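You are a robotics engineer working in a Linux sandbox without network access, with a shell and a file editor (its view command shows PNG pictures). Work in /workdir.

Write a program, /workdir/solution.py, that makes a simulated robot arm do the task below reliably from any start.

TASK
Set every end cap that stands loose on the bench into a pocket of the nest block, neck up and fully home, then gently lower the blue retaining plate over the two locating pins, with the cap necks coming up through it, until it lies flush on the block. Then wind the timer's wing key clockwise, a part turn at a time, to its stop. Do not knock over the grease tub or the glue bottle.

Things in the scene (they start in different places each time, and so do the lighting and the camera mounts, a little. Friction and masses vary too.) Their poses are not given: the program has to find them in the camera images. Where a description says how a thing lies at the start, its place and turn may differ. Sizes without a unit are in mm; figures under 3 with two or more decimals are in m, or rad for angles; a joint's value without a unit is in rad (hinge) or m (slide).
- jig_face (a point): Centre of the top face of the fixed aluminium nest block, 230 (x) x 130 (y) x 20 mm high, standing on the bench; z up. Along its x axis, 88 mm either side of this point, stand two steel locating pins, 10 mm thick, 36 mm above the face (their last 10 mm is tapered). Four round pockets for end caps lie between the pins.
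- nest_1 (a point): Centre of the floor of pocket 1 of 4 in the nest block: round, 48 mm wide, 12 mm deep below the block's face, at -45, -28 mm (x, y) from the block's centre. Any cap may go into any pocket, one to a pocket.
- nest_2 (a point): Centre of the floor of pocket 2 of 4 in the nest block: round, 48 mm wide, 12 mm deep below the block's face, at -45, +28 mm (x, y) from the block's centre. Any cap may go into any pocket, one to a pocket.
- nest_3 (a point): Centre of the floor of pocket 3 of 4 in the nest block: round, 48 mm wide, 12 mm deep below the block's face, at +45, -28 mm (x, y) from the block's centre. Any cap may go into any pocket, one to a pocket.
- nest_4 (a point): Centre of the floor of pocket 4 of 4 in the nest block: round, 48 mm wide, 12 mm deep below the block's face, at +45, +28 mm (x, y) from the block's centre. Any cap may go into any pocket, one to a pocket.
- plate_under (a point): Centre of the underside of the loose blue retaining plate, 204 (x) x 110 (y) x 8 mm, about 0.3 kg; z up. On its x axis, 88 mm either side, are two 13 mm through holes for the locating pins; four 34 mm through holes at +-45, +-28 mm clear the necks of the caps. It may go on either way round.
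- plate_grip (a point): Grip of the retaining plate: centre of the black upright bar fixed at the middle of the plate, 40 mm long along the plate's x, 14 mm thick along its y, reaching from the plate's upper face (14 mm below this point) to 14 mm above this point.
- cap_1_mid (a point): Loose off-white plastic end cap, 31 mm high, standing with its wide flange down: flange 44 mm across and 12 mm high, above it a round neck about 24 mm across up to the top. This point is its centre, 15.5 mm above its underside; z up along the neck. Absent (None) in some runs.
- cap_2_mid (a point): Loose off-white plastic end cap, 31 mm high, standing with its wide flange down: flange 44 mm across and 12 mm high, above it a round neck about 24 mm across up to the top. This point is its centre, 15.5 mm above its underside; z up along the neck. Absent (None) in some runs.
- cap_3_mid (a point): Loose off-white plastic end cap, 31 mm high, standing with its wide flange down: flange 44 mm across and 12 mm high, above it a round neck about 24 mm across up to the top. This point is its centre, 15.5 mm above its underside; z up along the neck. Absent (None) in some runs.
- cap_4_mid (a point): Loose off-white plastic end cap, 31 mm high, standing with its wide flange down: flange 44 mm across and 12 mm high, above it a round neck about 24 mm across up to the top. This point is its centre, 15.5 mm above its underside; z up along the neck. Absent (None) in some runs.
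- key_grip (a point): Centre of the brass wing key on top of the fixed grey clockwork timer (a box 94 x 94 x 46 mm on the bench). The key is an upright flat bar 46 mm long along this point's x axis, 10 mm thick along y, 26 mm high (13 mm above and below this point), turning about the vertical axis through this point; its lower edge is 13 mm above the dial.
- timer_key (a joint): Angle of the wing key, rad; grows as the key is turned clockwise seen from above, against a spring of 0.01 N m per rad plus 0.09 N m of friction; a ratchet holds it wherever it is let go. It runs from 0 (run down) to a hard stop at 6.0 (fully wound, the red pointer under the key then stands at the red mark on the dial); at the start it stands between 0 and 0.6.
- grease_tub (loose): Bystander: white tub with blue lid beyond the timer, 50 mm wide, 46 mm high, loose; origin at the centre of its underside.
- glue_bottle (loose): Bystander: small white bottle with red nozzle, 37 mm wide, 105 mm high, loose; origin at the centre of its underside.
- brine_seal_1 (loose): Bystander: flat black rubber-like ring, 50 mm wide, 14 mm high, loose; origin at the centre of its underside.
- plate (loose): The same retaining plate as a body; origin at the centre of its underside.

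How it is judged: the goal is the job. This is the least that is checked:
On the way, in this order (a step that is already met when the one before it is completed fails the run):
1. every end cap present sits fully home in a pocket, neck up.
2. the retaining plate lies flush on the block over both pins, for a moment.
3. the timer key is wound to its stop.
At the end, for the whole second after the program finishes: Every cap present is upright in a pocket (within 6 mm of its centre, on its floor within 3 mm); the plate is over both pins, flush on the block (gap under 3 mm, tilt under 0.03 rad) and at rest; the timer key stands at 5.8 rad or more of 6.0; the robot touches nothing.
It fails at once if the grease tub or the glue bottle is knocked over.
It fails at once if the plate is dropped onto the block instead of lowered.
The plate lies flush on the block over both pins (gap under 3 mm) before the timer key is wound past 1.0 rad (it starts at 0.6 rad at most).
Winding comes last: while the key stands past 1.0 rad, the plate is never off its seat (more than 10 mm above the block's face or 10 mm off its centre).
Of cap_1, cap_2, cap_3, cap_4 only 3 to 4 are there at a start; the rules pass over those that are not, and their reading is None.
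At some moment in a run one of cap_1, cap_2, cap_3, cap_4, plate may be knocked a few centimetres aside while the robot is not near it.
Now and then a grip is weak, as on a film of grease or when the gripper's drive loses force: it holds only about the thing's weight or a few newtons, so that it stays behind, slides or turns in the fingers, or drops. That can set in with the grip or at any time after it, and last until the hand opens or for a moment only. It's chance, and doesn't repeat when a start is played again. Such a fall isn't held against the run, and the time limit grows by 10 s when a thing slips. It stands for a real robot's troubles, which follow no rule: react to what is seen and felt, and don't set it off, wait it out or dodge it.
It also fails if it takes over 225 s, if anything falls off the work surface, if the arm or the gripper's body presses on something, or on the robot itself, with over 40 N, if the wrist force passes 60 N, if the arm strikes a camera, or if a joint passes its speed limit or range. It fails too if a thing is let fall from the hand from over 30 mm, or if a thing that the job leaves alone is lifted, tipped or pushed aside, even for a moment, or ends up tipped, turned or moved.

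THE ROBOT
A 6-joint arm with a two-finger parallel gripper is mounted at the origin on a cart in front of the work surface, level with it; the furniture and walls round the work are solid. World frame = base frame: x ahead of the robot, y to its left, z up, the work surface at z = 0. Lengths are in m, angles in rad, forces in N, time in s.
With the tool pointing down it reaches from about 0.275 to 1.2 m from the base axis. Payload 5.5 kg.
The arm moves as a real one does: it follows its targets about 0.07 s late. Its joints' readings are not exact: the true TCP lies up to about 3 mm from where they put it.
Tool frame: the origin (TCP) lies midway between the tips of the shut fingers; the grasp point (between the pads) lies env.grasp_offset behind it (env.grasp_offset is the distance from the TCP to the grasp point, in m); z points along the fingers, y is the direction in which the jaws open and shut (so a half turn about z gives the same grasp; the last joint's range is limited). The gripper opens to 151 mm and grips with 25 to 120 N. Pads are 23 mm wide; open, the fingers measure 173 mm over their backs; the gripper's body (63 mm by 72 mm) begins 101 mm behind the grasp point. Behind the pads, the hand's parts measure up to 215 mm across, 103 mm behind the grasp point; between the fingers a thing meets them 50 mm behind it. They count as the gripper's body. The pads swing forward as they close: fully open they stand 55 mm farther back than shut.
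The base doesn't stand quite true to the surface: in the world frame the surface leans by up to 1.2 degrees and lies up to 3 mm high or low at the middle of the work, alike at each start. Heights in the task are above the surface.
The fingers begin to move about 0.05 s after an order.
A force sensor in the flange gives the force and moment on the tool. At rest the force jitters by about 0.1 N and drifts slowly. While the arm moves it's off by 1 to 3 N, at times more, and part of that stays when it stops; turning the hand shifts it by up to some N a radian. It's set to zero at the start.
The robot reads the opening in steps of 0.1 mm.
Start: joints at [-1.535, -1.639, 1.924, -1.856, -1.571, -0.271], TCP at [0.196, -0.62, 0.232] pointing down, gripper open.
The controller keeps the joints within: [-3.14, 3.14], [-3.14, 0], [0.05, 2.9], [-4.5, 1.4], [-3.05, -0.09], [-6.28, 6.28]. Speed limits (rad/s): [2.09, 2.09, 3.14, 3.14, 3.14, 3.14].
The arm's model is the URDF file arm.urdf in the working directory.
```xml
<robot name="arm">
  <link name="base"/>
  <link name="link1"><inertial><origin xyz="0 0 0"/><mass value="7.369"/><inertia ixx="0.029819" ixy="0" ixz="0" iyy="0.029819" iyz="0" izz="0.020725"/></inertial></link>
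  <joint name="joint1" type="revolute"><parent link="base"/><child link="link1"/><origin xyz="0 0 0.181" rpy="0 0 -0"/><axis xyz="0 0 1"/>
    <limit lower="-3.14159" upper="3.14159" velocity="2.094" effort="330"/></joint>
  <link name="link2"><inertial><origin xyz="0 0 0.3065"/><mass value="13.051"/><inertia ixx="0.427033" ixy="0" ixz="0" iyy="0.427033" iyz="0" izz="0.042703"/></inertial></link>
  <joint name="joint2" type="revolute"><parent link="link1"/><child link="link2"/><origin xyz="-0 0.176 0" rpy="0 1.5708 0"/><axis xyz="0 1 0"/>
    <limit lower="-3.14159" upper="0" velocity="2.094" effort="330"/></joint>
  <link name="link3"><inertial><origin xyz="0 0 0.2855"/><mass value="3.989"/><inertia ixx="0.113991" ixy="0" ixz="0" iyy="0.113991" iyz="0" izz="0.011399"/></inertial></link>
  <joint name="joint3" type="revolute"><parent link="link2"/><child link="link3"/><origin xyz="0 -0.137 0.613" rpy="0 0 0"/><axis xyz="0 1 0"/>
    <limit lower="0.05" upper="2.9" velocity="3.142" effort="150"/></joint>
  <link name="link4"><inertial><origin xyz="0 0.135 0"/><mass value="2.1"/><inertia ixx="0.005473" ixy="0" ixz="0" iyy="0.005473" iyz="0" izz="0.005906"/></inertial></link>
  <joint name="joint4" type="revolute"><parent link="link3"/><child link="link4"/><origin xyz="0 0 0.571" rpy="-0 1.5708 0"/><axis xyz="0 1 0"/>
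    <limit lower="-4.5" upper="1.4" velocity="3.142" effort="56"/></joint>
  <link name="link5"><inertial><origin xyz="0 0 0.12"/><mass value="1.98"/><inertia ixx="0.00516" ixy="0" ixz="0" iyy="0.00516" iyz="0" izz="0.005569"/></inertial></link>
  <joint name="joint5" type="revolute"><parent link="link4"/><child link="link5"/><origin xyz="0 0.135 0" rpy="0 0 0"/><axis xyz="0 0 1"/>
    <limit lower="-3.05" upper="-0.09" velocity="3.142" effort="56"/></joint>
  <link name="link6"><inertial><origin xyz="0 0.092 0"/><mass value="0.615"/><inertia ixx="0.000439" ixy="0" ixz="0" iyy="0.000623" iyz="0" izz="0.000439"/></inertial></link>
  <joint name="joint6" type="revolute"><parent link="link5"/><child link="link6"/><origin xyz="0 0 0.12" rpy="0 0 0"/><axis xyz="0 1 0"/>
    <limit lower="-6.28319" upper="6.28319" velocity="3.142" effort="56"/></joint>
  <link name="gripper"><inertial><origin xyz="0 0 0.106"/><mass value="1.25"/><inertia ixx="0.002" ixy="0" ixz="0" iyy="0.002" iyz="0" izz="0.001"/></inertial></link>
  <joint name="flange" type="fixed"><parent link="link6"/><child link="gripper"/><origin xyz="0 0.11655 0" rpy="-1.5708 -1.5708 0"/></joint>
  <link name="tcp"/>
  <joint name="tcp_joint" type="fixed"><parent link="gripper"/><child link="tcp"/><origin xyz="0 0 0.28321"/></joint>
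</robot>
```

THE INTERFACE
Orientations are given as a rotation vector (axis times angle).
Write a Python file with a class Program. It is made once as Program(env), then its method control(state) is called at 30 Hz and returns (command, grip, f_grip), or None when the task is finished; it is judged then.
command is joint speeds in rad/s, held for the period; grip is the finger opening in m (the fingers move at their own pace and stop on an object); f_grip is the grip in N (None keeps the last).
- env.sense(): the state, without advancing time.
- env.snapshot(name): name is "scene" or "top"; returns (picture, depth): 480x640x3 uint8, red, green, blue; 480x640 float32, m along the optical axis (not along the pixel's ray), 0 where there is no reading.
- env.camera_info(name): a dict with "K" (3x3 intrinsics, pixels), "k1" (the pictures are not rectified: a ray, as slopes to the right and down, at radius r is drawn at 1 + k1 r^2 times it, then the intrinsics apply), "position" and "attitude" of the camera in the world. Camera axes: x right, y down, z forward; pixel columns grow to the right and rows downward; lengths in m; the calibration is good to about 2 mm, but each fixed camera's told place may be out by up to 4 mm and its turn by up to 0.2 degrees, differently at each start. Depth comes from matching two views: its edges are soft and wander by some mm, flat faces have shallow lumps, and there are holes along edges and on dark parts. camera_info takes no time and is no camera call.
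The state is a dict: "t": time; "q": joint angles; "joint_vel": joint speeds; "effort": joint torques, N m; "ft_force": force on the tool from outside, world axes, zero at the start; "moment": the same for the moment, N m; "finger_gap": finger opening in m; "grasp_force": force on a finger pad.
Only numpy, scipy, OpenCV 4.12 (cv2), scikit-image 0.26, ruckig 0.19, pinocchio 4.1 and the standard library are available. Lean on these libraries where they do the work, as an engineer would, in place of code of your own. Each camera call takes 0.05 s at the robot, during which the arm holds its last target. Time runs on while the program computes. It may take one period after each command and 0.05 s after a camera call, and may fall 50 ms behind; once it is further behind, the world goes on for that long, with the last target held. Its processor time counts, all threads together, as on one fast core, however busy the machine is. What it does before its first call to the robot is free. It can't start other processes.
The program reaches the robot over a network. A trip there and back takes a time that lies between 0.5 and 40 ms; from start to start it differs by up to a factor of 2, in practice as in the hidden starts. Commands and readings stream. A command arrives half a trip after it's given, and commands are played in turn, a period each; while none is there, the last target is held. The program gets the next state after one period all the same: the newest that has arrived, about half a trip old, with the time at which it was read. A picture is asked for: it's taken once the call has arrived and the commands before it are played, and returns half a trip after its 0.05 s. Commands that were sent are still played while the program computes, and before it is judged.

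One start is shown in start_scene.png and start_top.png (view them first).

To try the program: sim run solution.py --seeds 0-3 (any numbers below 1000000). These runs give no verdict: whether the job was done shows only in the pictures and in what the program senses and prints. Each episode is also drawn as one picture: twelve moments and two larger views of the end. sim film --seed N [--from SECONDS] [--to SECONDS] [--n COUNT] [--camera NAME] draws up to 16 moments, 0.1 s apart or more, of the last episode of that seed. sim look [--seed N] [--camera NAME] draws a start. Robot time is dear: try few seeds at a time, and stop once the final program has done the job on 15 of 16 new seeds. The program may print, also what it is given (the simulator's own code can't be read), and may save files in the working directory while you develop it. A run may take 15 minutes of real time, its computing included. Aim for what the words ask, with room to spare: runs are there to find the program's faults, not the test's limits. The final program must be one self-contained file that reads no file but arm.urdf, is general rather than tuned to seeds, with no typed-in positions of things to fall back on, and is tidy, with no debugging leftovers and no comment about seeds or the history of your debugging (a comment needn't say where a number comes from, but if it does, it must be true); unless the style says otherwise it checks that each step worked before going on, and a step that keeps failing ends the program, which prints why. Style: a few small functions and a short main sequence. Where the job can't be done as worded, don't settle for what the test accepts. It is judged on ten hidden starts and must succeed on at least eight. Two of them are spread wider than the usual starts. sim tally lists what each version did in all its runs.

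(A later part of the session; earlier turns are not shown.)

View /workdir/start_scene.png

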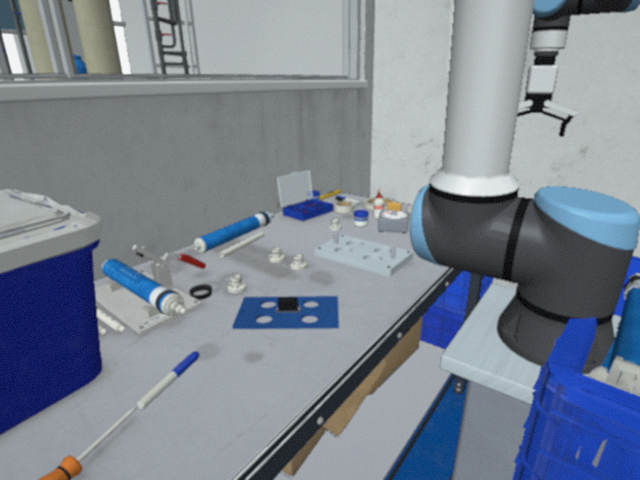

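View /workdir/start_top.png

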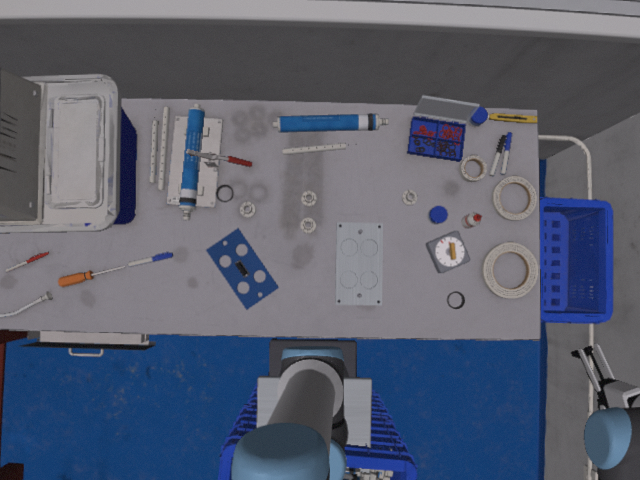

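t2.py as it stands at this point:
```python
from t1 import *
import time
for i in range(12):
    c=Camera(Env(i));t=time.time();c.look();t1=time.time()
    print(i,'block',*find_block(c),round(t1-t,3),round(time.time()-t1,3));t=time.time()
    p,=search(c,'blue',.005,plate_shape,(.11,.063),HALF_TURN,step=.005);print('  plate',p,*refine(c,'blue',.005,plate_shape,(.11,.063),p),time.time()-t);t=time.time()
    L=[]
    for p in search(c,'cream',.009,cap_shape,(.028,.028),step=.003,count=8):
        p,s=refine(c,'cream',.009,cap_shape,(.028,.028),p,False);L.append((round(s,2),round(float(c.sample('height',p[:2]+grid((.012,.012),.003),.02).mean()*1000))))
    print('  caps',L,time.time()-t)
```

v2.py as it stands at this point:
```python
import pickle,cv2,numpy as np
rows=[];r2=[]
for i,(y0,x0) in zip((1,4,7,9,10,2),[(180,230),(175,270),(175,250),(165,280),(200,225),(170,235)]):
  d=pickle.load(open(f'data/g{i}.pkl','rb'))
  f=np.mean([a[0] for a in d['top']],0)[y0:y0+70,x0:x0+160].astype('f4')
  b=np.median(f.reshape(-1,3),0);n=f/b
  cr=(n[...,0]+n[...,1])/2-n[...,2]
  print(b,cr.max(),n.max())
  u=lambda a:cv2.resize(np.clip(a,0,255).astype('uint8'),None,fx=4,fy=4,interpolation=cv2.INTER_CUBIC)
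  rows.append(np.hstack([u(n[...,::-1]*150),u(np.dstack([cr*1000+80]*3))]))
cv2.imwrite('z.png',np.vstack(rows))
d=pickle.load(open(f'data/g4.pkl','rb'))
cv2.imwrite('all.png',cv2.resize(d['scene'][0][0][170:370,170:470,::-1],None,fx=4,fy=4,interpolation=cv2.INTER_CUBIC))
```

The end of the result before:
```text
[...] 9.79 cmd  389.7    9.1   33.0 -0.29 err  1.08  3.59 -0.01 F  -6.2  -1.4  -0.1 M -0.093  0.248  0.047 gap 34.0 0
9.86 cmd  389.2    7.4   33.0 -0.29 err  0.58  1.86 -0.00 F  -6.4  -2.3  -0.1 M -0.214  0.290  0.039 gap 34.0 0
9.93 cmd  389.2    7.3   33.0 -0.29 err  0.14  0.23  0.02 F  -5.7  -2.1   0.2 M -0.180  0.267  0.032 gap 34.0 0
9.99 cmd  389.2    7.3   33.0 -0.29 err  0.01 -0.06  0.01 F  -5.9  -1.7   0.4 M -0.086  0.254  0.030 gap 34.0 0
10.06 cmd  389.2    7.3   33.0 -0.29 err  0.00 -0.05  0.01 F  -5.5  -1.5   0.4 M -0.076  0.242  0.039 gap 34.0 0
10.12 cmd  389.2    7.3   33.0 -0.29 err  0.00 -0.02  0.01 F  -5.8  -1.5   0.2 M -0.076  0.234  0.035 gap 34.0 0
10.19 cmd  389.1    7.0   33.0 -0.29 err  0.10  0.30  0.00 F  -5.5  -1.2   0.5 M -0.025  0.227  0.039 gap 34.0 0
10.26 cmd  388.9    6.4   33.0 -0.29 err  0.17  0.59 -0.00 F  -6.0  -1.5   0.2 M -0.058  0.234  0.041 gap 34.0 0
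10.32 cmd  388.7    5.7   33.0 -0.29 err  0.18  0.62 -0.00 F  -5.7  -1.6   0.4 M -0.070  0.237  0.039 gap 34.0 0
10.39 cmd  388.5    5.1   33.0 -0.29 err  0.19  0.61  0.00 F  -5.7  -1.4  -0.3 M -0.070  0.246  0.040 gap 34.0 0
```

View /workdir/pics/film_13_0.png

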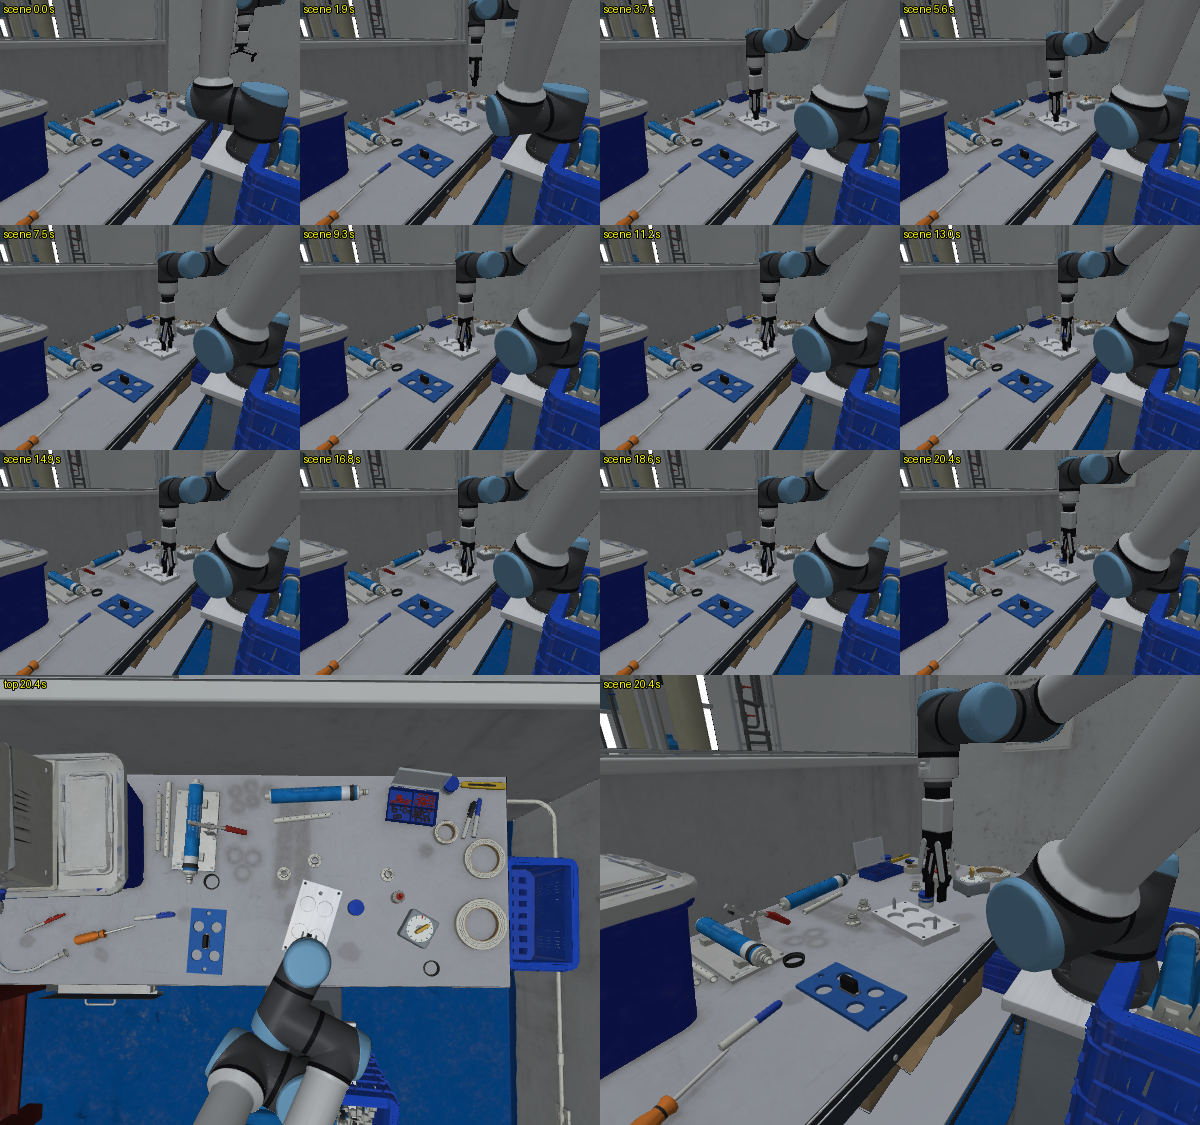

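```bash
cd /workdir; cat > solution.py <<'E'
"""Nest the end caps, lower the retaining plate over them, then wind the timer.

Poses are in the bench frame: the base frame levelled to the bench, with z = 0 on its surface.
Things have poses (x, y, yaw), the tool has (x, y, z, yaw) and always points down.
Whatever takes time is a generator that yields one command per control period.
"""
import cv2
import numpy as np
import pinocchio as pin
from scipy.spatial.transform import Rotation

cv2.setNumThreads(1)

DT = 1 / 30
MM = 1e-3
WORK_CENTRE, WORK_HALF = (0.55, 0.0), (0.36, 0.70)  # the part of the bench that is searched
HALF_TURN = np.arange(0, np.pi, 0.08)

POCKETS = np.array([(-45, -28), (-45, 28), (45, -28), (45, 28)]) * MM
PINS = np.array([(-88, 0), (88, 0)]) * MM
FLOOR_Z, FACE_Z, PIN_TOP_Z, DIAL_Z, KEY_TOP_Z = np.array([8, 20, 56, 46, 85]) * MM
CAP_HEIGHT, PLATE_THICK, PLATE_HEIGHT = np.array([31, 8, 36]) * MM
NECK_WIDTH, BAR_WIDTH, KEY_WIDTH = np.array([24, 14, 10]) * MM
FULL_WIND = 6.0

CAP_GRIP_Z, PLATE_GRIP_Z = 15 * MM, 13 * MM  # fingertips above the underside of the held thing
KEY_GRIP_Z = 66 * MM
TRAVEL_Z = 0.15
STROKE = 2.1  # the most the key is turned in one grip, rad
TOUCH = 4.0  # the force that counts as contact, N
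TRIES = 4


class Stuck(Exception):
    """A step keeps failing."""


def turn(yaw):
    return np.array([[np.cos(yaw), -np.sin(yaw)], [np.sin(yaw), np.cos(yaw)]])


def wrap(angle, period):
    return (angle + period / 2) % period - period / 2


def place(pose, local):
    return pose[:2] + local @ turn(pose[2]).T


def distance(a, b):
    return np.linalg.norm(a[..., :2] - b[..., :2], axis=-1)


# ---------------------------------------------------------------- seeing

class Camera:
    """The top camera: levels the bench frame and turns pictures into maps of height and colour."""

    def __init__(self, env):
        self.env = env
        info = env.camera_info("top")
        self.K, self.k1 = info["K"], info["k1"]
        pixels = np.mgrid[:640, :480].T.reshape(-1, 1, 2).astype(np.float32)
        slopes = cv2.undistortPoints(pixels, self.K, np.array([self.k1, 0, 0, 0])).reshape(480, 640, 2)
        self.rays = np.dstack([slopes, np.ones((480, 640))])
        rot = Rotation.from_rotvec(info["attitude"]).as_matrix()
        rgb, depth = self.expose(4)
        points = self.rays @ rot.T * depth[..., None] + info["position"] - (*WORK_CENTRE, 0)
        near = (abs(points) < (*WORK_HALF, 0.03)).all(-1)
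        xy1, z = np.c_[points[near][:, :2], np.ones(near.sum())], points[near][:, 2]
        plane = np.array([0, 0, np.median(z)])
        for band in np.array([12, 8, 5, 4, 4, 4]) * MM:
            flat = abs(xy1 @ plane - z) < band
            plane = np.linalg.lstsq(xy1[flat], z[flat], rcond=None)[0]
        self.tilt = Rotation.from_rotvec([plane[1], -plane[0], 0]).as_matrix()
        self.origin = self.tilt[:, 2] * (self.tilt[:2, 2] @ WORK_CENTRE)
        self.rot, self.position = self.tilt.T @ rot, (info["position"] - self.origin) @ self.tilt
        self.depth_bias = plane[2]
        self.bench_colour = np.median(rgb[near][flat], axis=0)

    def expose(self, count):
        shots = [self.env.snapshot("top") for _ in range(count)]
        rgb = sum(picture.astype(np.float32) for picture, _ in shots) / count
        total = cv2.blur(sum(depth for _, depth in shots), (3, 3))
        seen = cv2.blur(sum((depth > 0).astype(np.float32) for _, depth in shots), (3, 3))
        return rgb, np.where(seen > 0.05, total / np.maximum(seen, 0.05), np.nan)

    def look(self):
        rgb, depth = self.expose(3)
        points = self.rays @ self.rot.T * depth[..., None] + self.position - (0, 0, self.depth_bias)
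        height = np.nan_to_num(points[..., 2]).astype(np.float32)
        self.tall = points[(height > 0.035) & (abs(points[..., :2] - WORK_CENTRE) < WORK_HALF).all(-1)]
        r, g, b = cv2.split(rgb / self.bench_colour)
        grey = (r + g + b) / 3
        filled = cv2.morphologyEx(grey, cv2.MORPH_CLOSE, np.ones((7, 7)))
        self.maps = {"height": height,
                     "block high": np.clip(height / FACE_Z, 0, 1.5),
                     "dial high": np.clip(height / DIAL_Z, 0, 1),
                     "bright": np.maximum(filled, 1),
                     "dark": filled - grey,
                     "cream": np.clip((r + g) / 2 - b, -0.03, 0.15),
                     "blue": np.clip(b - r, 0, 0.4),
                     "brass": np.clip(g - b, 0.1, 0.4),
                     "red": r - 2 * g + b}

    def sample(self, name, xy, z):
        """A map's values at a 2-D array of places on the plane at height z."""
        ray = (np.dstack([xy, np.full(xy.shape[:2], z)]) - self.position) @ self.rot
        slope = ray[..., :2] / ray[..., 2:]
        slope *= 1 + self.k1 * (slope ** 2).sum(-1, keepdims=True)
        pixels = (slope * self.K.diagonal()[:2] + self.K[:2, 2]).astype(np.float32)
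        return cv2.remap(self.maps[name], pixels, None, cv2.INTER_LINEAR, borderMode=cv2.BORDER_REPLICATE)

    def mean(self, name, pose, half, z):
        return self.sample(name, place(pose, grid(half, 2 * MM)), z).mean()

    def correct(self, seen, felt):
        """Shift and turn the camera so that a pose it has seen falls on the pose that was felt."""
        spin = Rotation.from_rotvec([0, 0, felt[2] - seen[2]]).as_matrix()
        self.position = spin @ (self.position - (*seen[:2], 0)) + (*felt[:2], 0)
        self.rot = spin @ self.rot


def grid(half, step):
    nx, ny = (int(round(h / step)) for h in half)
    return np.mgrid[-nx:nx + 1, -ny:ny + 1].transpose(1, 2, 0) * step


def disc(x, y, radius):
    return np.clip(0.5 + (radius - np.hypot(x, y)) / 3, 0, 1)


def box(x, y, length, width):
    return np.clip(0.5 + np.minimum(length / 2 - abs(x), width / 2 - abs(y)) / 3, 0, 1)


class Template:
    """How a thing shows in one of the camera's maps; shape(x, y) and half (its window) are in mm."""

    def __init__(self, name, half, shape):
        self.name, self.half = name, np.array(half) * MM
        self.draw = lambda xy: shape(xy[..., 0] / MM, xy[..., 1] / MM).astype(np.float32)

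    def search(self, cam, z, yaws, step, centre=WORK_CENTRE, span=WORK_HALF, count=1):
        """The best matching poses on a coarse grid."""
        window = grid([np.hypot(*self.half)] * 2 if len(yaws) > 1 else self.half, step)
        places = centre + grid(span + window[-1, -1], step)
        area = cam.sample(self.name, places, z)
        scores = np.array([cv2.matchTemplate(area, self.draw(window @ turn(yaw)), cv2.TM_CCOEFF_NORMED)
                           for yaw in yaws])
        nx, ny = np.array(window.shape[:2]) // 2
        places, poses = places[nx:-nx, ny:-ny], []
        for _ in range(count):
            k, i, j = np.unravel_index(scores.argmax(), scores.shape)
            poses.append(np.array([*places[i, j], yaws[k]]))
            scores[:, distance(places, places[i, j]) < self.half.min()] = -1
        return poses

    def refine(self, cam, z, pose, motion=cv2.MOTION_EUCLIDEAN, step=1.5 * MM):
        """The pose to a fraction of a pixel, and how well the picture matches there (0 to 1)."""
        window = grid(self.half, step)
        middle = (np.array(window.shape[1::-1]) - 1) / 2
        for blur in (9, 3):
            try:
                score, warp = cv2.findTransformECC(
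                    self.draw(window), cam.sample(self.name, place(pose, window), z),
                    np.eye(2, 3, dtype=np.float32), motion, (3, 25, 1e-4), None, blur)
            except cv2.error:
                return pose, 0.0
            shift = (warp @ (*middle, 1) - middle)[::-1] * step
            pose = np.array([*place(pose, shift), pose[2] + np.arctan2(warp[0, 1], warp[0, 0])])
        return pose, score


BLOCK = Template("block high", (120, 70), lambda x, y: box(x, y, 230, 130) - 0.6 * disc(abs(x) - 45, abs(y) - 28, 24))
SCREWS = Template("dark", (114, 64), lambda x, y: disc(abs(x) - 105, abs(y) - 55, 4))
CAP = Template("cream", (28, 28), lambda x, y: disc(x, y, 22) - 0.6 * disc(x, y, 7))
PLATE = Template("blue", (110, 63), lambda x, y: box(x, y, 204, 110) - box(x, y, 46, 18)
                 - disc(abs(x) - 45, abs(y) - 28, 17) - disc(abs(x) - 88, y, 6.5))
TIMER = Template("dial high", (60, 60), lambda x, y: box(x, y, 94, 94))
DIAL = Template("bright", (45, 45), lambda x, y: disc(x, y, 41))
KEY = Template("brass", (30, 14), lambda x, y: box(x, y, 46, 12))


def find_block(cam):
    pose, = BLOCK.search(cam, FACE_Z, HALF_TURN, 6 * MM)
    pose, = SCREWS.search(cam, FACE_Z, pose[2] + np.linspace(-0.12, 0.12, 13), 2 * MM, pose[:2], (0.015, 0.015))
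    pose, score = SCREWS.refine(cam, FACE_Z, pose)
    if score < 0.4:
        raise Stuck("the nest block is not to be seen")
    return np.array([*pose[:2], wrap(pose[2], np.pi)])


def find_caps(cam, block):
    """Upright caps outside the pockets, each with the height of what it stands on."""
    caps = []
    for pose in CAP.search(cam, 9 * MM, [0], 3 * MM, count=8):
        base = FACE_Z * (abs((pose[:2] - block[:2]) @ turn(block[2])) < (0.115, 0.065)).all()
        pose, score = CAP.refine(cam, base + 9 * MM, pose, cv2.MOTION_TRANSLATION)
        rise = cam.mean("height", pose, (0.012, 0.012), base + 0.02) - base
        if score > 0.8 and 5 * MM < rise < 30 * MM and distance(place(block, POCKETS), pose).min() > 4 * MM:
            caps.append((pose, base))
    return caps


def find_plate(cam):
    """The plate's pose and the height of its underside."""
    pose, = PLATE.search(cam, PLATE_THICK, HALF_TURN, 5 * MM)
    base = cam.mean("height", pose, (0.09, 0.045), PLATE_THICK) - PLATE_THICK
    base = base if base > 6 * MM else 0.0
    pose, score = PLATE.refine(cam, base + 5 * MM, pose)
    if score < 0.7:
        raise Stuck("the plate is not to be seen")
    return pose, base


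def find_dial(cam):
    """The dial's centre and the direction of its red mark."""
    poses = TIMER.search(cam, DIAL_Z, HALF_TURN[:20], 6 * MM, count=4)
    pose = max(poses, key=lambda p: cam.mean("brass", p, (0.03, 0.03), KEY_TOP_Z))
    pose, score = DIAL.refine(cam, DIAL_Z, pose, cv2.MOTION_TRANSLATION)
    if score < 0.7:
        raise Stuck("the timer is not to be seen")
    angles = np.arange(0, 2 * np.pi, 0.01)
    rim = np.array([33, 35, 37])[:, None, None] * MM * np.c_[np.cos(angles), np.sin(angles)]
    return np.array([*pose[:2], angles[cam.sample("red", pose[:2] + rim, DIAL_Z).sum(0).argmax()]])


def left_to_wind(cam, dial, before):
    """The key's angle to the red mark. The key repeats every half turn, so the last reading decides."""
    z = KEY_TOP_Z - 8 * MM
    pose, = KEY.search(cam, z, HALF_TURN, 2 * MM, dial[:2], (0.006, 0.006))
    pose, score = KEY.refine(cam, z, pose)
    if score < 0.7:
        raise Stuck("the key is not to be seen")
    halfway = before - STROKE / 2
    return halfway + wrap(pose[2] - dial[2] - halfway, np.pi)


# ---------------------------------------------------------------- moving

def path(start, goal, shares):
    """Tool poses between two poses, swinging round the base."""
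    a, b = (np.array([np.hypot(*p[:2]), np.arctan2(p[1], p[0]), p[2], p[3]]) for p in (start, goal))
    r, azimuth, z, yaw = (a + np.outer(shares, b - a)).T
    return np.c_[r * np.cos(azimuth), r * np.sin(azimuth), z, yaw]


class Arm:
    """Tool motions in the bench frame, free or guided by the force sensor."""

    def __init__(self, env, cam):
        self.cam = cam
        self.model = pin.buildModelFromUrdf("arm.urdf")
        self.data = self.model.createData()
        self.tcp = self.model.getFrameId("tcp")
        self.state = env.sense()
        self.q = np.array(self.state["q"])
        self.pose = self.home = self.measured()
        self.opening, self.squeeze = 0.0, 25.0

    def measured(self):
        pin.framesForwardKinematics(self.model, self.data, np.asarray(self.state["q"]))
        frame = self.data.oMf[self.tcp]
        x_axis = frame.rotation[:, 0] @ self.cam.tilt
        return np.array([*(frame.translation - self.cam.origin) @ self.cam.tilt, np.arctan2(x_axis[1], x_axis[0])])

    def inverse(self, pose, q):
        position = self.cam.origin + self.cam.tilt @ pose[:3]
        rot = self.cam.tilt @ pin.rpy.rpyToMatrix(np.pi, 0, pose[3])
        for _ in range(3):
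            jacobian = pin.computeFrameJacobian(self.model, self.data, q, self.tcp, pin.LOCAL_WORLD_ALIGNED)
            frame = pin.updateFramePlacement(self.model, self.data, self.tcp)
            q = q + np.linalg.solve(jacobian, np.r_[position - frame.translation, pin.log3(rot @ frame.rotation.T)])
        return q

    def load(self):
        """Force on the tool and moment about the vertical."""
        return np.r_[self.state["ft_force"] @ self.cam.tilt, self.state["moment"] @ self.cam.tilt[:, 2]]

    def holds(self, width):
        return abs(self.state["finger_gap"] - width) < 2.5 * MM

    def facing(self, yaw):
        """The nearest tool yaw that gives the same grasp."""
        return self.pose[3] + wrap(yaw - self.pose[3], np.pi)

    def step(self, pose):
        speed = (self.inverse(pose, self.q) - self.q) / DT
        speed /= max(1, np.max(abs(speed) / (0.75 * self.model.velocityLimit)))
        self.q, self.pose = self.q + speed * DT, pose
        self.state = yield speed, self.opening, self.squeeze

    def wait(self, seconds):
        for _ in range(round(seconds / DT)):
            yield from self.step(self.pose)

    def move(self, xy=None, z=None, yaw=None, pace=1.0):
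        """A minimum-jerk move; what is not given stays as it is."""
        goal = np.hstack([old if new is None else new for old, new in zip(np.split(self.pose, [2, 3]), (xy, z, yaw))])
        length, spin = np.linalg.norm((goal - self.pose)[:3]), abs(goal[3] - self.pose[3])
        seconds = max(0.2, 1.9 * np.sqrt(length), 0.25 + 0.8 * spin) / pace
        u = np.linspace(0, 1, int(seconds / DT) + 1)[1:]
        for pose in path(self.pose, goal, u ** 3 * (10 - 15 * u + 6 * u ** 2)):
            yield from self.step(pose)

    def tare(self):
        yield from self.wait(0.17)
        zero = 0
        for _ in range(3):
            yield from self.wait(DT)
            zero += self.load() / 3
        return zero

    def give_way(self, zero):
        """The next target, moved sideways so as to relieve any side force."""
        force = (self.load() - zero)[:2]
        return self.pose + (*(force - np.clip(force, -2, 2)) * 0.25 * MM * DT, 0, 0)

    def lower(self, z, speed=8 * MM):
        """Creep down to z, sliding off slopes; returns the height at which the tool stopped."""
        zero = yield from self.tare()
        lowest, stalled, pressing = np.inf, 0, 0
        while self.pose[2] > z and stalled < 12:
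            now, pose = self.measured()[2], self.give_way(zero)
            pressing = 6 if (self.load() - zero)[2] > TOUCH else pressing - 1
            pose[2] = now - 0.2 * MM if pressing > 0 else pose[2] - speed * DT
            lowest, stalled = (now, 0) if now < lowest - 0.3 * MM else (lowest, stalled + 1)
            yield from self.step(pose)
        return self.measured()[2] if stalled >= 12 else z

    def feel(self, direction, reach):
        """Slide sideways until a finger touches; returns the tool's place at contact."""
        zero = yield from self.tare()
        stride = 15 * MM * DT
        for _ in range(int(reach / stride)):
            yield from self.step(self.pose + (*direction * stride, 0, 0))
            if (zero - self.load())[:2] @ direction > TOUCH:
                return self.measured()[:2]
        raise Stuck("a locating pin was not felt where it was seen")

    def grip(self, width, squeeze):
        """Close the fingers; returns whether they hold something of this width."""
        zero = yield from self.tare()
        self.opening, self.squeeze = 0.0, squeeze
        for _ in range(15):
            yield from self.step(self.give_way(zero))
        return self.holds(width)

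    def twist(self, angle, slow_from):
        """Turn clockwise until the angle is done or the key resists; returns whether it resisted."""
        zero = yield from self.tare()
        turned, speed = 0.0, 0.0
        while turned < angle and self.holds(KEY_WIDTH):
            if (self.load() - zero)[3] > 0.4:
                yield from self.step(self.pose + (0, 0, 0, wrap(self.measured()[3] - self.pose[3], np.pi)))
                return True
            speed = min(speed + 4 * DT, 1.3, 0.25 + 4 * max(slow_from - turned, 0))
            turned += speed * DT
            yield from self.step(self.give_way(zero) - (0, 0, 0, speed * DT))
        return False

    def release(self, width):
        self.opening = width + 12 * MM
        yield from self.wait(0.4)


# ---------------------------------------------------------------- the job

def look(arm, cam):
    """Take the arm out of the picture and look."""
    if distance(arm.pose, arm.home) > MM:
        yield from arm.move(z=max(arm.pose[2], TRAVEL_Z))
        yield from arm.move(arm.home[:2], arm.home[2], arm.home[3])
    cam.look()


def approach(arm, xy, z, yaw, opening):
    arm.opening = opening
    yield from arm.move(xy, TRAVEL_Z, arm.facing(yaw))
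    yield from arm.move(z=z)


def centre_on_pin(arm):
    """With a pin between the open fingers, touch it with each and stop midway."""
    start, across = arm.pose[:2], turn(arm.pose[3])[:, 1]
    first = yield from arm.feel(across, arm.opening)
    yield from arm.move(start)
    second = yield from arm.feel(-across, arm.opening)
    yield from arm.move(start + across * (((first + second) / 2 - start) @ across))


def survey_block(arm, cam):
    """Find the block, feel its face and both pins, and correct the camera by what was felt."""
    yield from look(arm, cam)
    block = find_block(cam)
    yield from approach(arm, block[:2], FACE_Z + 9 * MM, block[2], 0.0)
    face = yield from arm.lower(FACE_Z - 10 * MM, 6 * MM)
    if face <= FACE_Z - 10 * MM:
        raise Stuck("the block's face was not felt")
    rise = np.array([0, 0, face - FACE_Z])
    cam.origin, cam.position, cam.depth_bias = cam.origin + cam.tilt @ rise, cam.position - rise, cam.depth_bias - rise[2]
    arm.pose = arm.pose - (*rise, 0)
    seen, pins, offset = SCREWS.refine(cam, FACE_Z, block)[0], [], 0
    for spot, opening, turns in zip(place(seen, PINS), (36 * MM, 20 * MM), ((np.pi / 2, 0), (0,))):
        yield from arm.move(z=PIN_TOP_Z + 15 * MM)
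        arm.opening = opening
        yield from arm.move(spot + offset, yaw=arm.facing(seen[2] + turns[0]))
        yield from arm.move(z=PIN_TOP_Z + 2 * MM)
        if (yield from arm.lower(PIN_TOP_Z - 4 * MM)) > PIN_TOP_Z - 4 * MM:
            raise Stuck("a finger came down on a locating pin")
        yield from arm.move(z=FACE_Z + 18 * MM)
        for extra in turns:
            yield from arm.move(yaw=arm.facing(seen[2] + extra))
            yield from centre_on_pin(arm)
        pins.append(arm.pose[:2])
        offset = arm.pose[:2] - spot
    felt = np.array([*np.mean(pins, axis=0), np.arctan2(*(pins[1] - pins[0])[::-1])])
    cam.correct(seen, felt)
    return felt


def roomiest_yaw(cam, pose):
    """The tool yaw at which the fingers stay farthest from tall neighbours."""
    others = cam.tall[(distance(cam.tall, pose) > 0.028) & (distance(cam.tall, pose) < 0.12), :2] - pose[:2]

    def room(yaw):
        outside = np.maximum(abs(others @ turn(yaw)) - (0.015, 0.05), 0)
        return np.linalg.norm(outside, axis=1).min(initial=0.04)
    return max(HALF_TURN, key=room)


def pick(arm, xy, yaw, grip_z, top_z, width, squeeze):
    """Come down round a thing and grip it; returns whether it is held."""
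    yield from approach(arm, xy, top_z + 2 * MM, yaw, width + 16 * MM)
    if (yield from arm.lower(grip_z, 10 * MM)) > grip_z:
        return False
    if (yield from arm.grip(width, squeeze)):
        return True
    yield from arm.release(width)
    return False


def carry(arm, cam, xy, yaw, grip_z, half):
    """Lift the held thing just clear of what lies under its way, and take it over xy."""
    goal, top = np.array([*xy, 0, arm.facing(yaw)]), PIN_TOP_Z
    for pose in path(arm.pose, goal, np.linspace(0, 1, 20)):
        under = (abs((cam.tall[:, :2] - pose[:2]) @ turn(pose[3])) < half).all(1)
        top = max(top, 1.15 * cam.tall[under, 2].max(initial=0))
    yield from arm.move(z=top + 10 * MM + grip_z, pace=0.8)
    if arm.state["finger_gap"] > 5 * MM:
        yield from arm.move(xy, yaw=goal[3], pace=0.8)
    return arm.state["finger_gap"] > 5 * MM


def insert(arm, entry_z, home_z, width):
    """Lower the held thing from entry_z to its seat; returns whether it got there.

    The jaws centre a thing only in their own direction, so further tries are shifted across them.
    """
    centre, along = arm.pose[:2], turn(arm.pose[3])[:, 0]
    for shift in np.array([0, 2.5, -2.5]) * MM:
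        yield from arm.move(centre + shift * along)
        yield from arm.move(z=entry_z)
        reached = yield from arm.lower(home_z - 4 * MM)
        if arm.state["finger_gap"] < width / 2:
            break
        if reached < home_z + 3.5 * MM:
            return True
        yield from arm.move(z=entry_z, pace=0.5)
    return False


def put_back(arm, cam, pose, grip_z, half):
    """Set the held thing down on the bench, to be gripped afresh."""
    if (yield from carry(arm, cam, pose[:2], pose[2], grip_z, half)):
        yield from arm.move(z=grip_z + 25 * MM)
        yield from arm.lower(grip_z - 4 * MM)


def nest_cap(arm, cam, block, cap, base, pocket, spare):
    half = (0.04, 0.055)
    yaw = roomiest_yaw(cam, cap)
    if not (yield from pick(arm, cap[:2], yaw, base + CAP_GRIP_Z, base + CAP_HEIGHT, NECK_WIDTH, 25)):
        print("a cap was missed")
        return
    if not (yield from carry(arm, cam, pocket, block[2] + np.pi / 2, CAP_GRIP_Z, half)):
        print("a cap slipped")
    elif not (yield from insert(arm, FACE_Z + CAP_GRIP_Z + 4 * MM, FLOOR_Z + CAP_GRIP_Z, NECK_WIDTH)):
        print("a cap did not go home")
        yield from put_back(arm, cam, (*spare[:2], roomiest_yaw(cam, spare)), CAP_GRIP_Z, half)
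    yield from arm.release(NECK_WIDTH)


def nest_caps(arm, cam, block):
    pockets, total = place(block, POCKETS), len(find_caps(cam, block))
    if total not in (3, 4):
        raise Stuck(f"{total} caps are to be seen instead of 3 or 4")
    for attempt in range(total + TRIES + 1):
        yield from look(arm, cam)
        caps = find_caps(cam, block)
        free = [p for p in pockets if cam.mean("dark", (*p, 0), (0.012, 0.012), FACE_Z + 0.01) < 0.06]
        if not caps and len(pockets) - len(free) >= total:
            return
        if not caps or attempt == total + TRIES:
            break
        cap, base = max(caps, key=lambda c: (c[1], -distance(c[0], block)))
        if base == 0:
            spare = cap
        else:
            free.append(min(pockets, key=lambda p: distance(p, cap)))
        yield from nest_cap(arm, cam, block, cap, base, min(free, key=lambda p: distance(p, cap)), spare)
    raise Stuck("not every cap could be set into a pocket")


def fit_plate(arm, cam, block):
    half = (0.115, 0.068)
    spare, _ = plate, base = find_plate(cam)
    for _ in range(TRIES):
        grip_z = PLATE_GRIP_Z + (5 * MM if base else 0)
        if not (yield from pick(arm, plate[:2], plate[2], base + grip_z, base + PLATE_HEIGHT + 2 * MM, BAR_WIDTH, 70)):
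            print("the plate was missed")
        elif not (yield from carry(arm, cam, block[:2], block[2], grip_z, half)):
            print("the plate slipped")
        elif not (yield from insert(arm, PIN_TOP_Z + grip_z + 5 * MM, FACE_Z + grip_z, BAR_WIDTH)):
            print("the plate did not go home")
            yield from put_back(arm, cam, spare, grip_z, half)
        yield from arm.release(BAR_WIDTH)
        yield from look(arm, cam)
        plate, base = find_plate(cam)
        if distance(plate, block) < 4 * MM and abs(wrap(plate[2] - block[2], np.pi)) < 0.04 and base < FACE_Z + 5 * MM:
            return
    raise Stuck("the plate could not be seated on the block")


def wind_timer(arm, cam):
    dial = find_dial(cam)
    left = left_to_wind(cam, dial, FULL_WIND)
    for _ in range(int(FULL_WIND / STROKE) + TRIES):
        stopped = False
        if (yield from pick(arm, dial[:2], dial[2] + left, KEY_GRIP_Z, KEY_TOP_Z, KEY_WIDTH, 50)):
            stopped = yield from arm.twist(min(STROKE, left + 0.2), left - 0.1)
            yield from arm.release(KEY_WIDTH)
        yield from look(arm, cam)
        left = left_to_wind(cam, dial, left)
        if stopped and abs(left) < 0.12:
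            return
    raise Stuck(f"the key stays {left:.2f} rad short of its stop")


def job(env):
    cam = Camera(env)
    arm = Arm(env, cam)
    try:
        block = yield from survey_block(arm, cam)
        yield from nest_caps(arm, cam, block)
        yield from fit_plate(arm, cam, block)
        yield from wind_timer(arm, cam)
        print("done: caps nested, plate seated, timer wound")
    except Stuck as reason:
        print("stopped:", reason)


class Program:
    def __init__(self, env):
        self.steps, self.started = job(env), False

    def control(self, state):
        try:
            command = self.steps.send(state if self.started else None)
        except StopIteration:
            return None
        self.started = True
        return command
E
cat > trace.txt <<'E'

# ---- tracing
import pickle as _pk, functools as _ft, inspect as _in, os as _os
_S={'log':[],'shots':[],'arm':None}
def _fmt(x):
    if isinstance(x,(np.ndarray,)): return np.array2string(x,precision=4,suppress_small=True)
    if isinstance(x,(list,tuple)): return '('+' '.join(_fmt(v) for v in x)+')'
    if isinstance(x,(float,np.floating)): return '%.4f'%x
    return str(x)
def _t(): return '%.1f'%_S['arm'].state['t'] if _S['arm'] else '0'
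def _wrap(f):
    if _in.isgeneratorfunction(f):
        def g(*a,**k):
            p0=_S['arm'].pose.copy();n=len(_S['log'])
            r=yield from f(*a,**k)
            L=np.array(_S['log'][n:]) if len(_S['log'])>n else np.zeros((1,17))
            print(_t(),f.__name__,_fmt(r),'dxy',_fmt(((_S['arm'].pose-p0)[:2]*1e3).round(1)) if f.__name__ in('lower','grip','twist','insert') else '','gap %.1f'%(_S['arm'].state['finger_gap']*1e3),'F %.0f'%np.linalg.norm(L[:,9:12]-L[0,9:12],axis=1).max());return r
    else:
        def g(*a,**k):
            r=f(*a,**k);print(_t(),f.__name__,_fmt(r));return r
    return g
for _n in ('find_block','find_caps','find_plate','find_dial','left_to_wind','survey_block','carry','put_back'): globals()[_n]=_wrap(globals()[_n])
for _n in ('lower','grip','twist'): setattr(Arm,_n,_wrap(getattr(Arm,_n)))
_st=Arm.step
def _step(self,pose):
    _S['arm']=self
    yield from _st(self,pose)
    s=self.state;_S['log'].append(np.r_[s['t'],self.pose,self.measured(),s['ft_force'],s['moment'],s['finger_gap'],s['grasp_force']])
Arm.step=_step
_ai=Arm.__init__
def _init(self,*a): _ai(self,*a);_S['arm']=self
Arm.__init__=_init
_ex=Camera.expose
def _expose(self,n):
    r=_ex(self,n);_S['shots'].append((_t(),r,{k:v for k,v in self.__dict__.items() if k not in('env','maps','rays','tall')}));_S['rays']=self.rays;return r
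Camera.expose=_expose
_c=Program.control
def _control(self,st):
    r=_c(self,st)
    if r is None or (st['t']>222 and 'n' not in _S):
        n=_S['n']='runs/%04d'%int(_S['shots'][1][2]['position'][0]*1e6%1e4)
        np.save(n+'.npy',_S['log']);_pk.dump((_S['rays'].astype('f4'),_S['shots']),open(n+'.pkl','wb'));print('saved',n)
    return r
Program.control=_control
E
mkdir -p runs
cat > t3.py <<'E'
import solution as S, pickle, numpy as np, time
class Env:
    def __init__(s,i): s.d=pickle.load(open(f'data/g{i}.pkl','rb'));s.k=0
    def camera_info(s,n): return s.d[n+'_info']
    def snapshot(s,n): s.k+=1; return s.d[n][s.k%4]
np.set_printoptions(precision=4,suppress=True)
for i in range(12):
    c=S.Camera(Env(i));t=time.time();c.look();t=time.time()-t;b=S.find_block(c);d=S.find_dial(c)
    k,=S.KEY.search(c,.077,S.HALF_TURN,.002,d[:2],(.006,.006));k,sc=S.KEY.refine(c,.077,k)
    print(i,round(t,3),len(S.find_caps(c,b)),S.find_plate(c)[1],d,round(S.DIAL.refine(c,.046,d,0)[1],2),(k-d)[:2]*1e3,round(sc,2),round(S.left_to_wind(c,d,6),2),np.array([c.mean('dark',(*p,0),(.012,.012),.03) for p in S.place(b,S.POCKETS)]),np.array([c.mean('dark',p,(.012,.012),.02) for p,_ in S.find_caps(c,b)]))
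E
python t3.py
```

```text
Traceback (most recent call last):
  File "/workdir/t3.py", line 8, in <module>
    c=S.Camera(Env(i));t=time.time();c.look();t=time.time()-t;b=S.find_block(c);d=S.find_dial(c)
                                                                ~~~~~~~~~~~~^^^
  File "/workdir/solution.py", line 186, in find_block
    pose, = BLOCK.search(cam, FACE_Z, HALF_TURN, 6 * MM)
            ~~~~~~~~~~~~^^^^^^^^^^^^^^^^^^^^^^^^^^^^^^^^
  File "/workdir/solution.py", line 149, in search
    scores = np.array([cv2.matchTemplate(area, self.draw(window @ turn(yaw)), cv2.TM_CCOEFF_NORMED)
                       ~~~~~~~~~~~~~~~~~^^^^^^^^^^^^^^^^^^^^^^^^^^^^^^^^^^^^^^^^^^^^^^^^^^^^^^^^^^^
cv2.error: OpenCV(4.12.0) /io/opencv/modules/imgproc/src/templmatch.cpp:1168: error: (-215:Assertion failed) (depth == CV_8U || depth == CV_32F) && type == _templ.type() && _img.dims() <= 2 in function 'matchTemplate'
```

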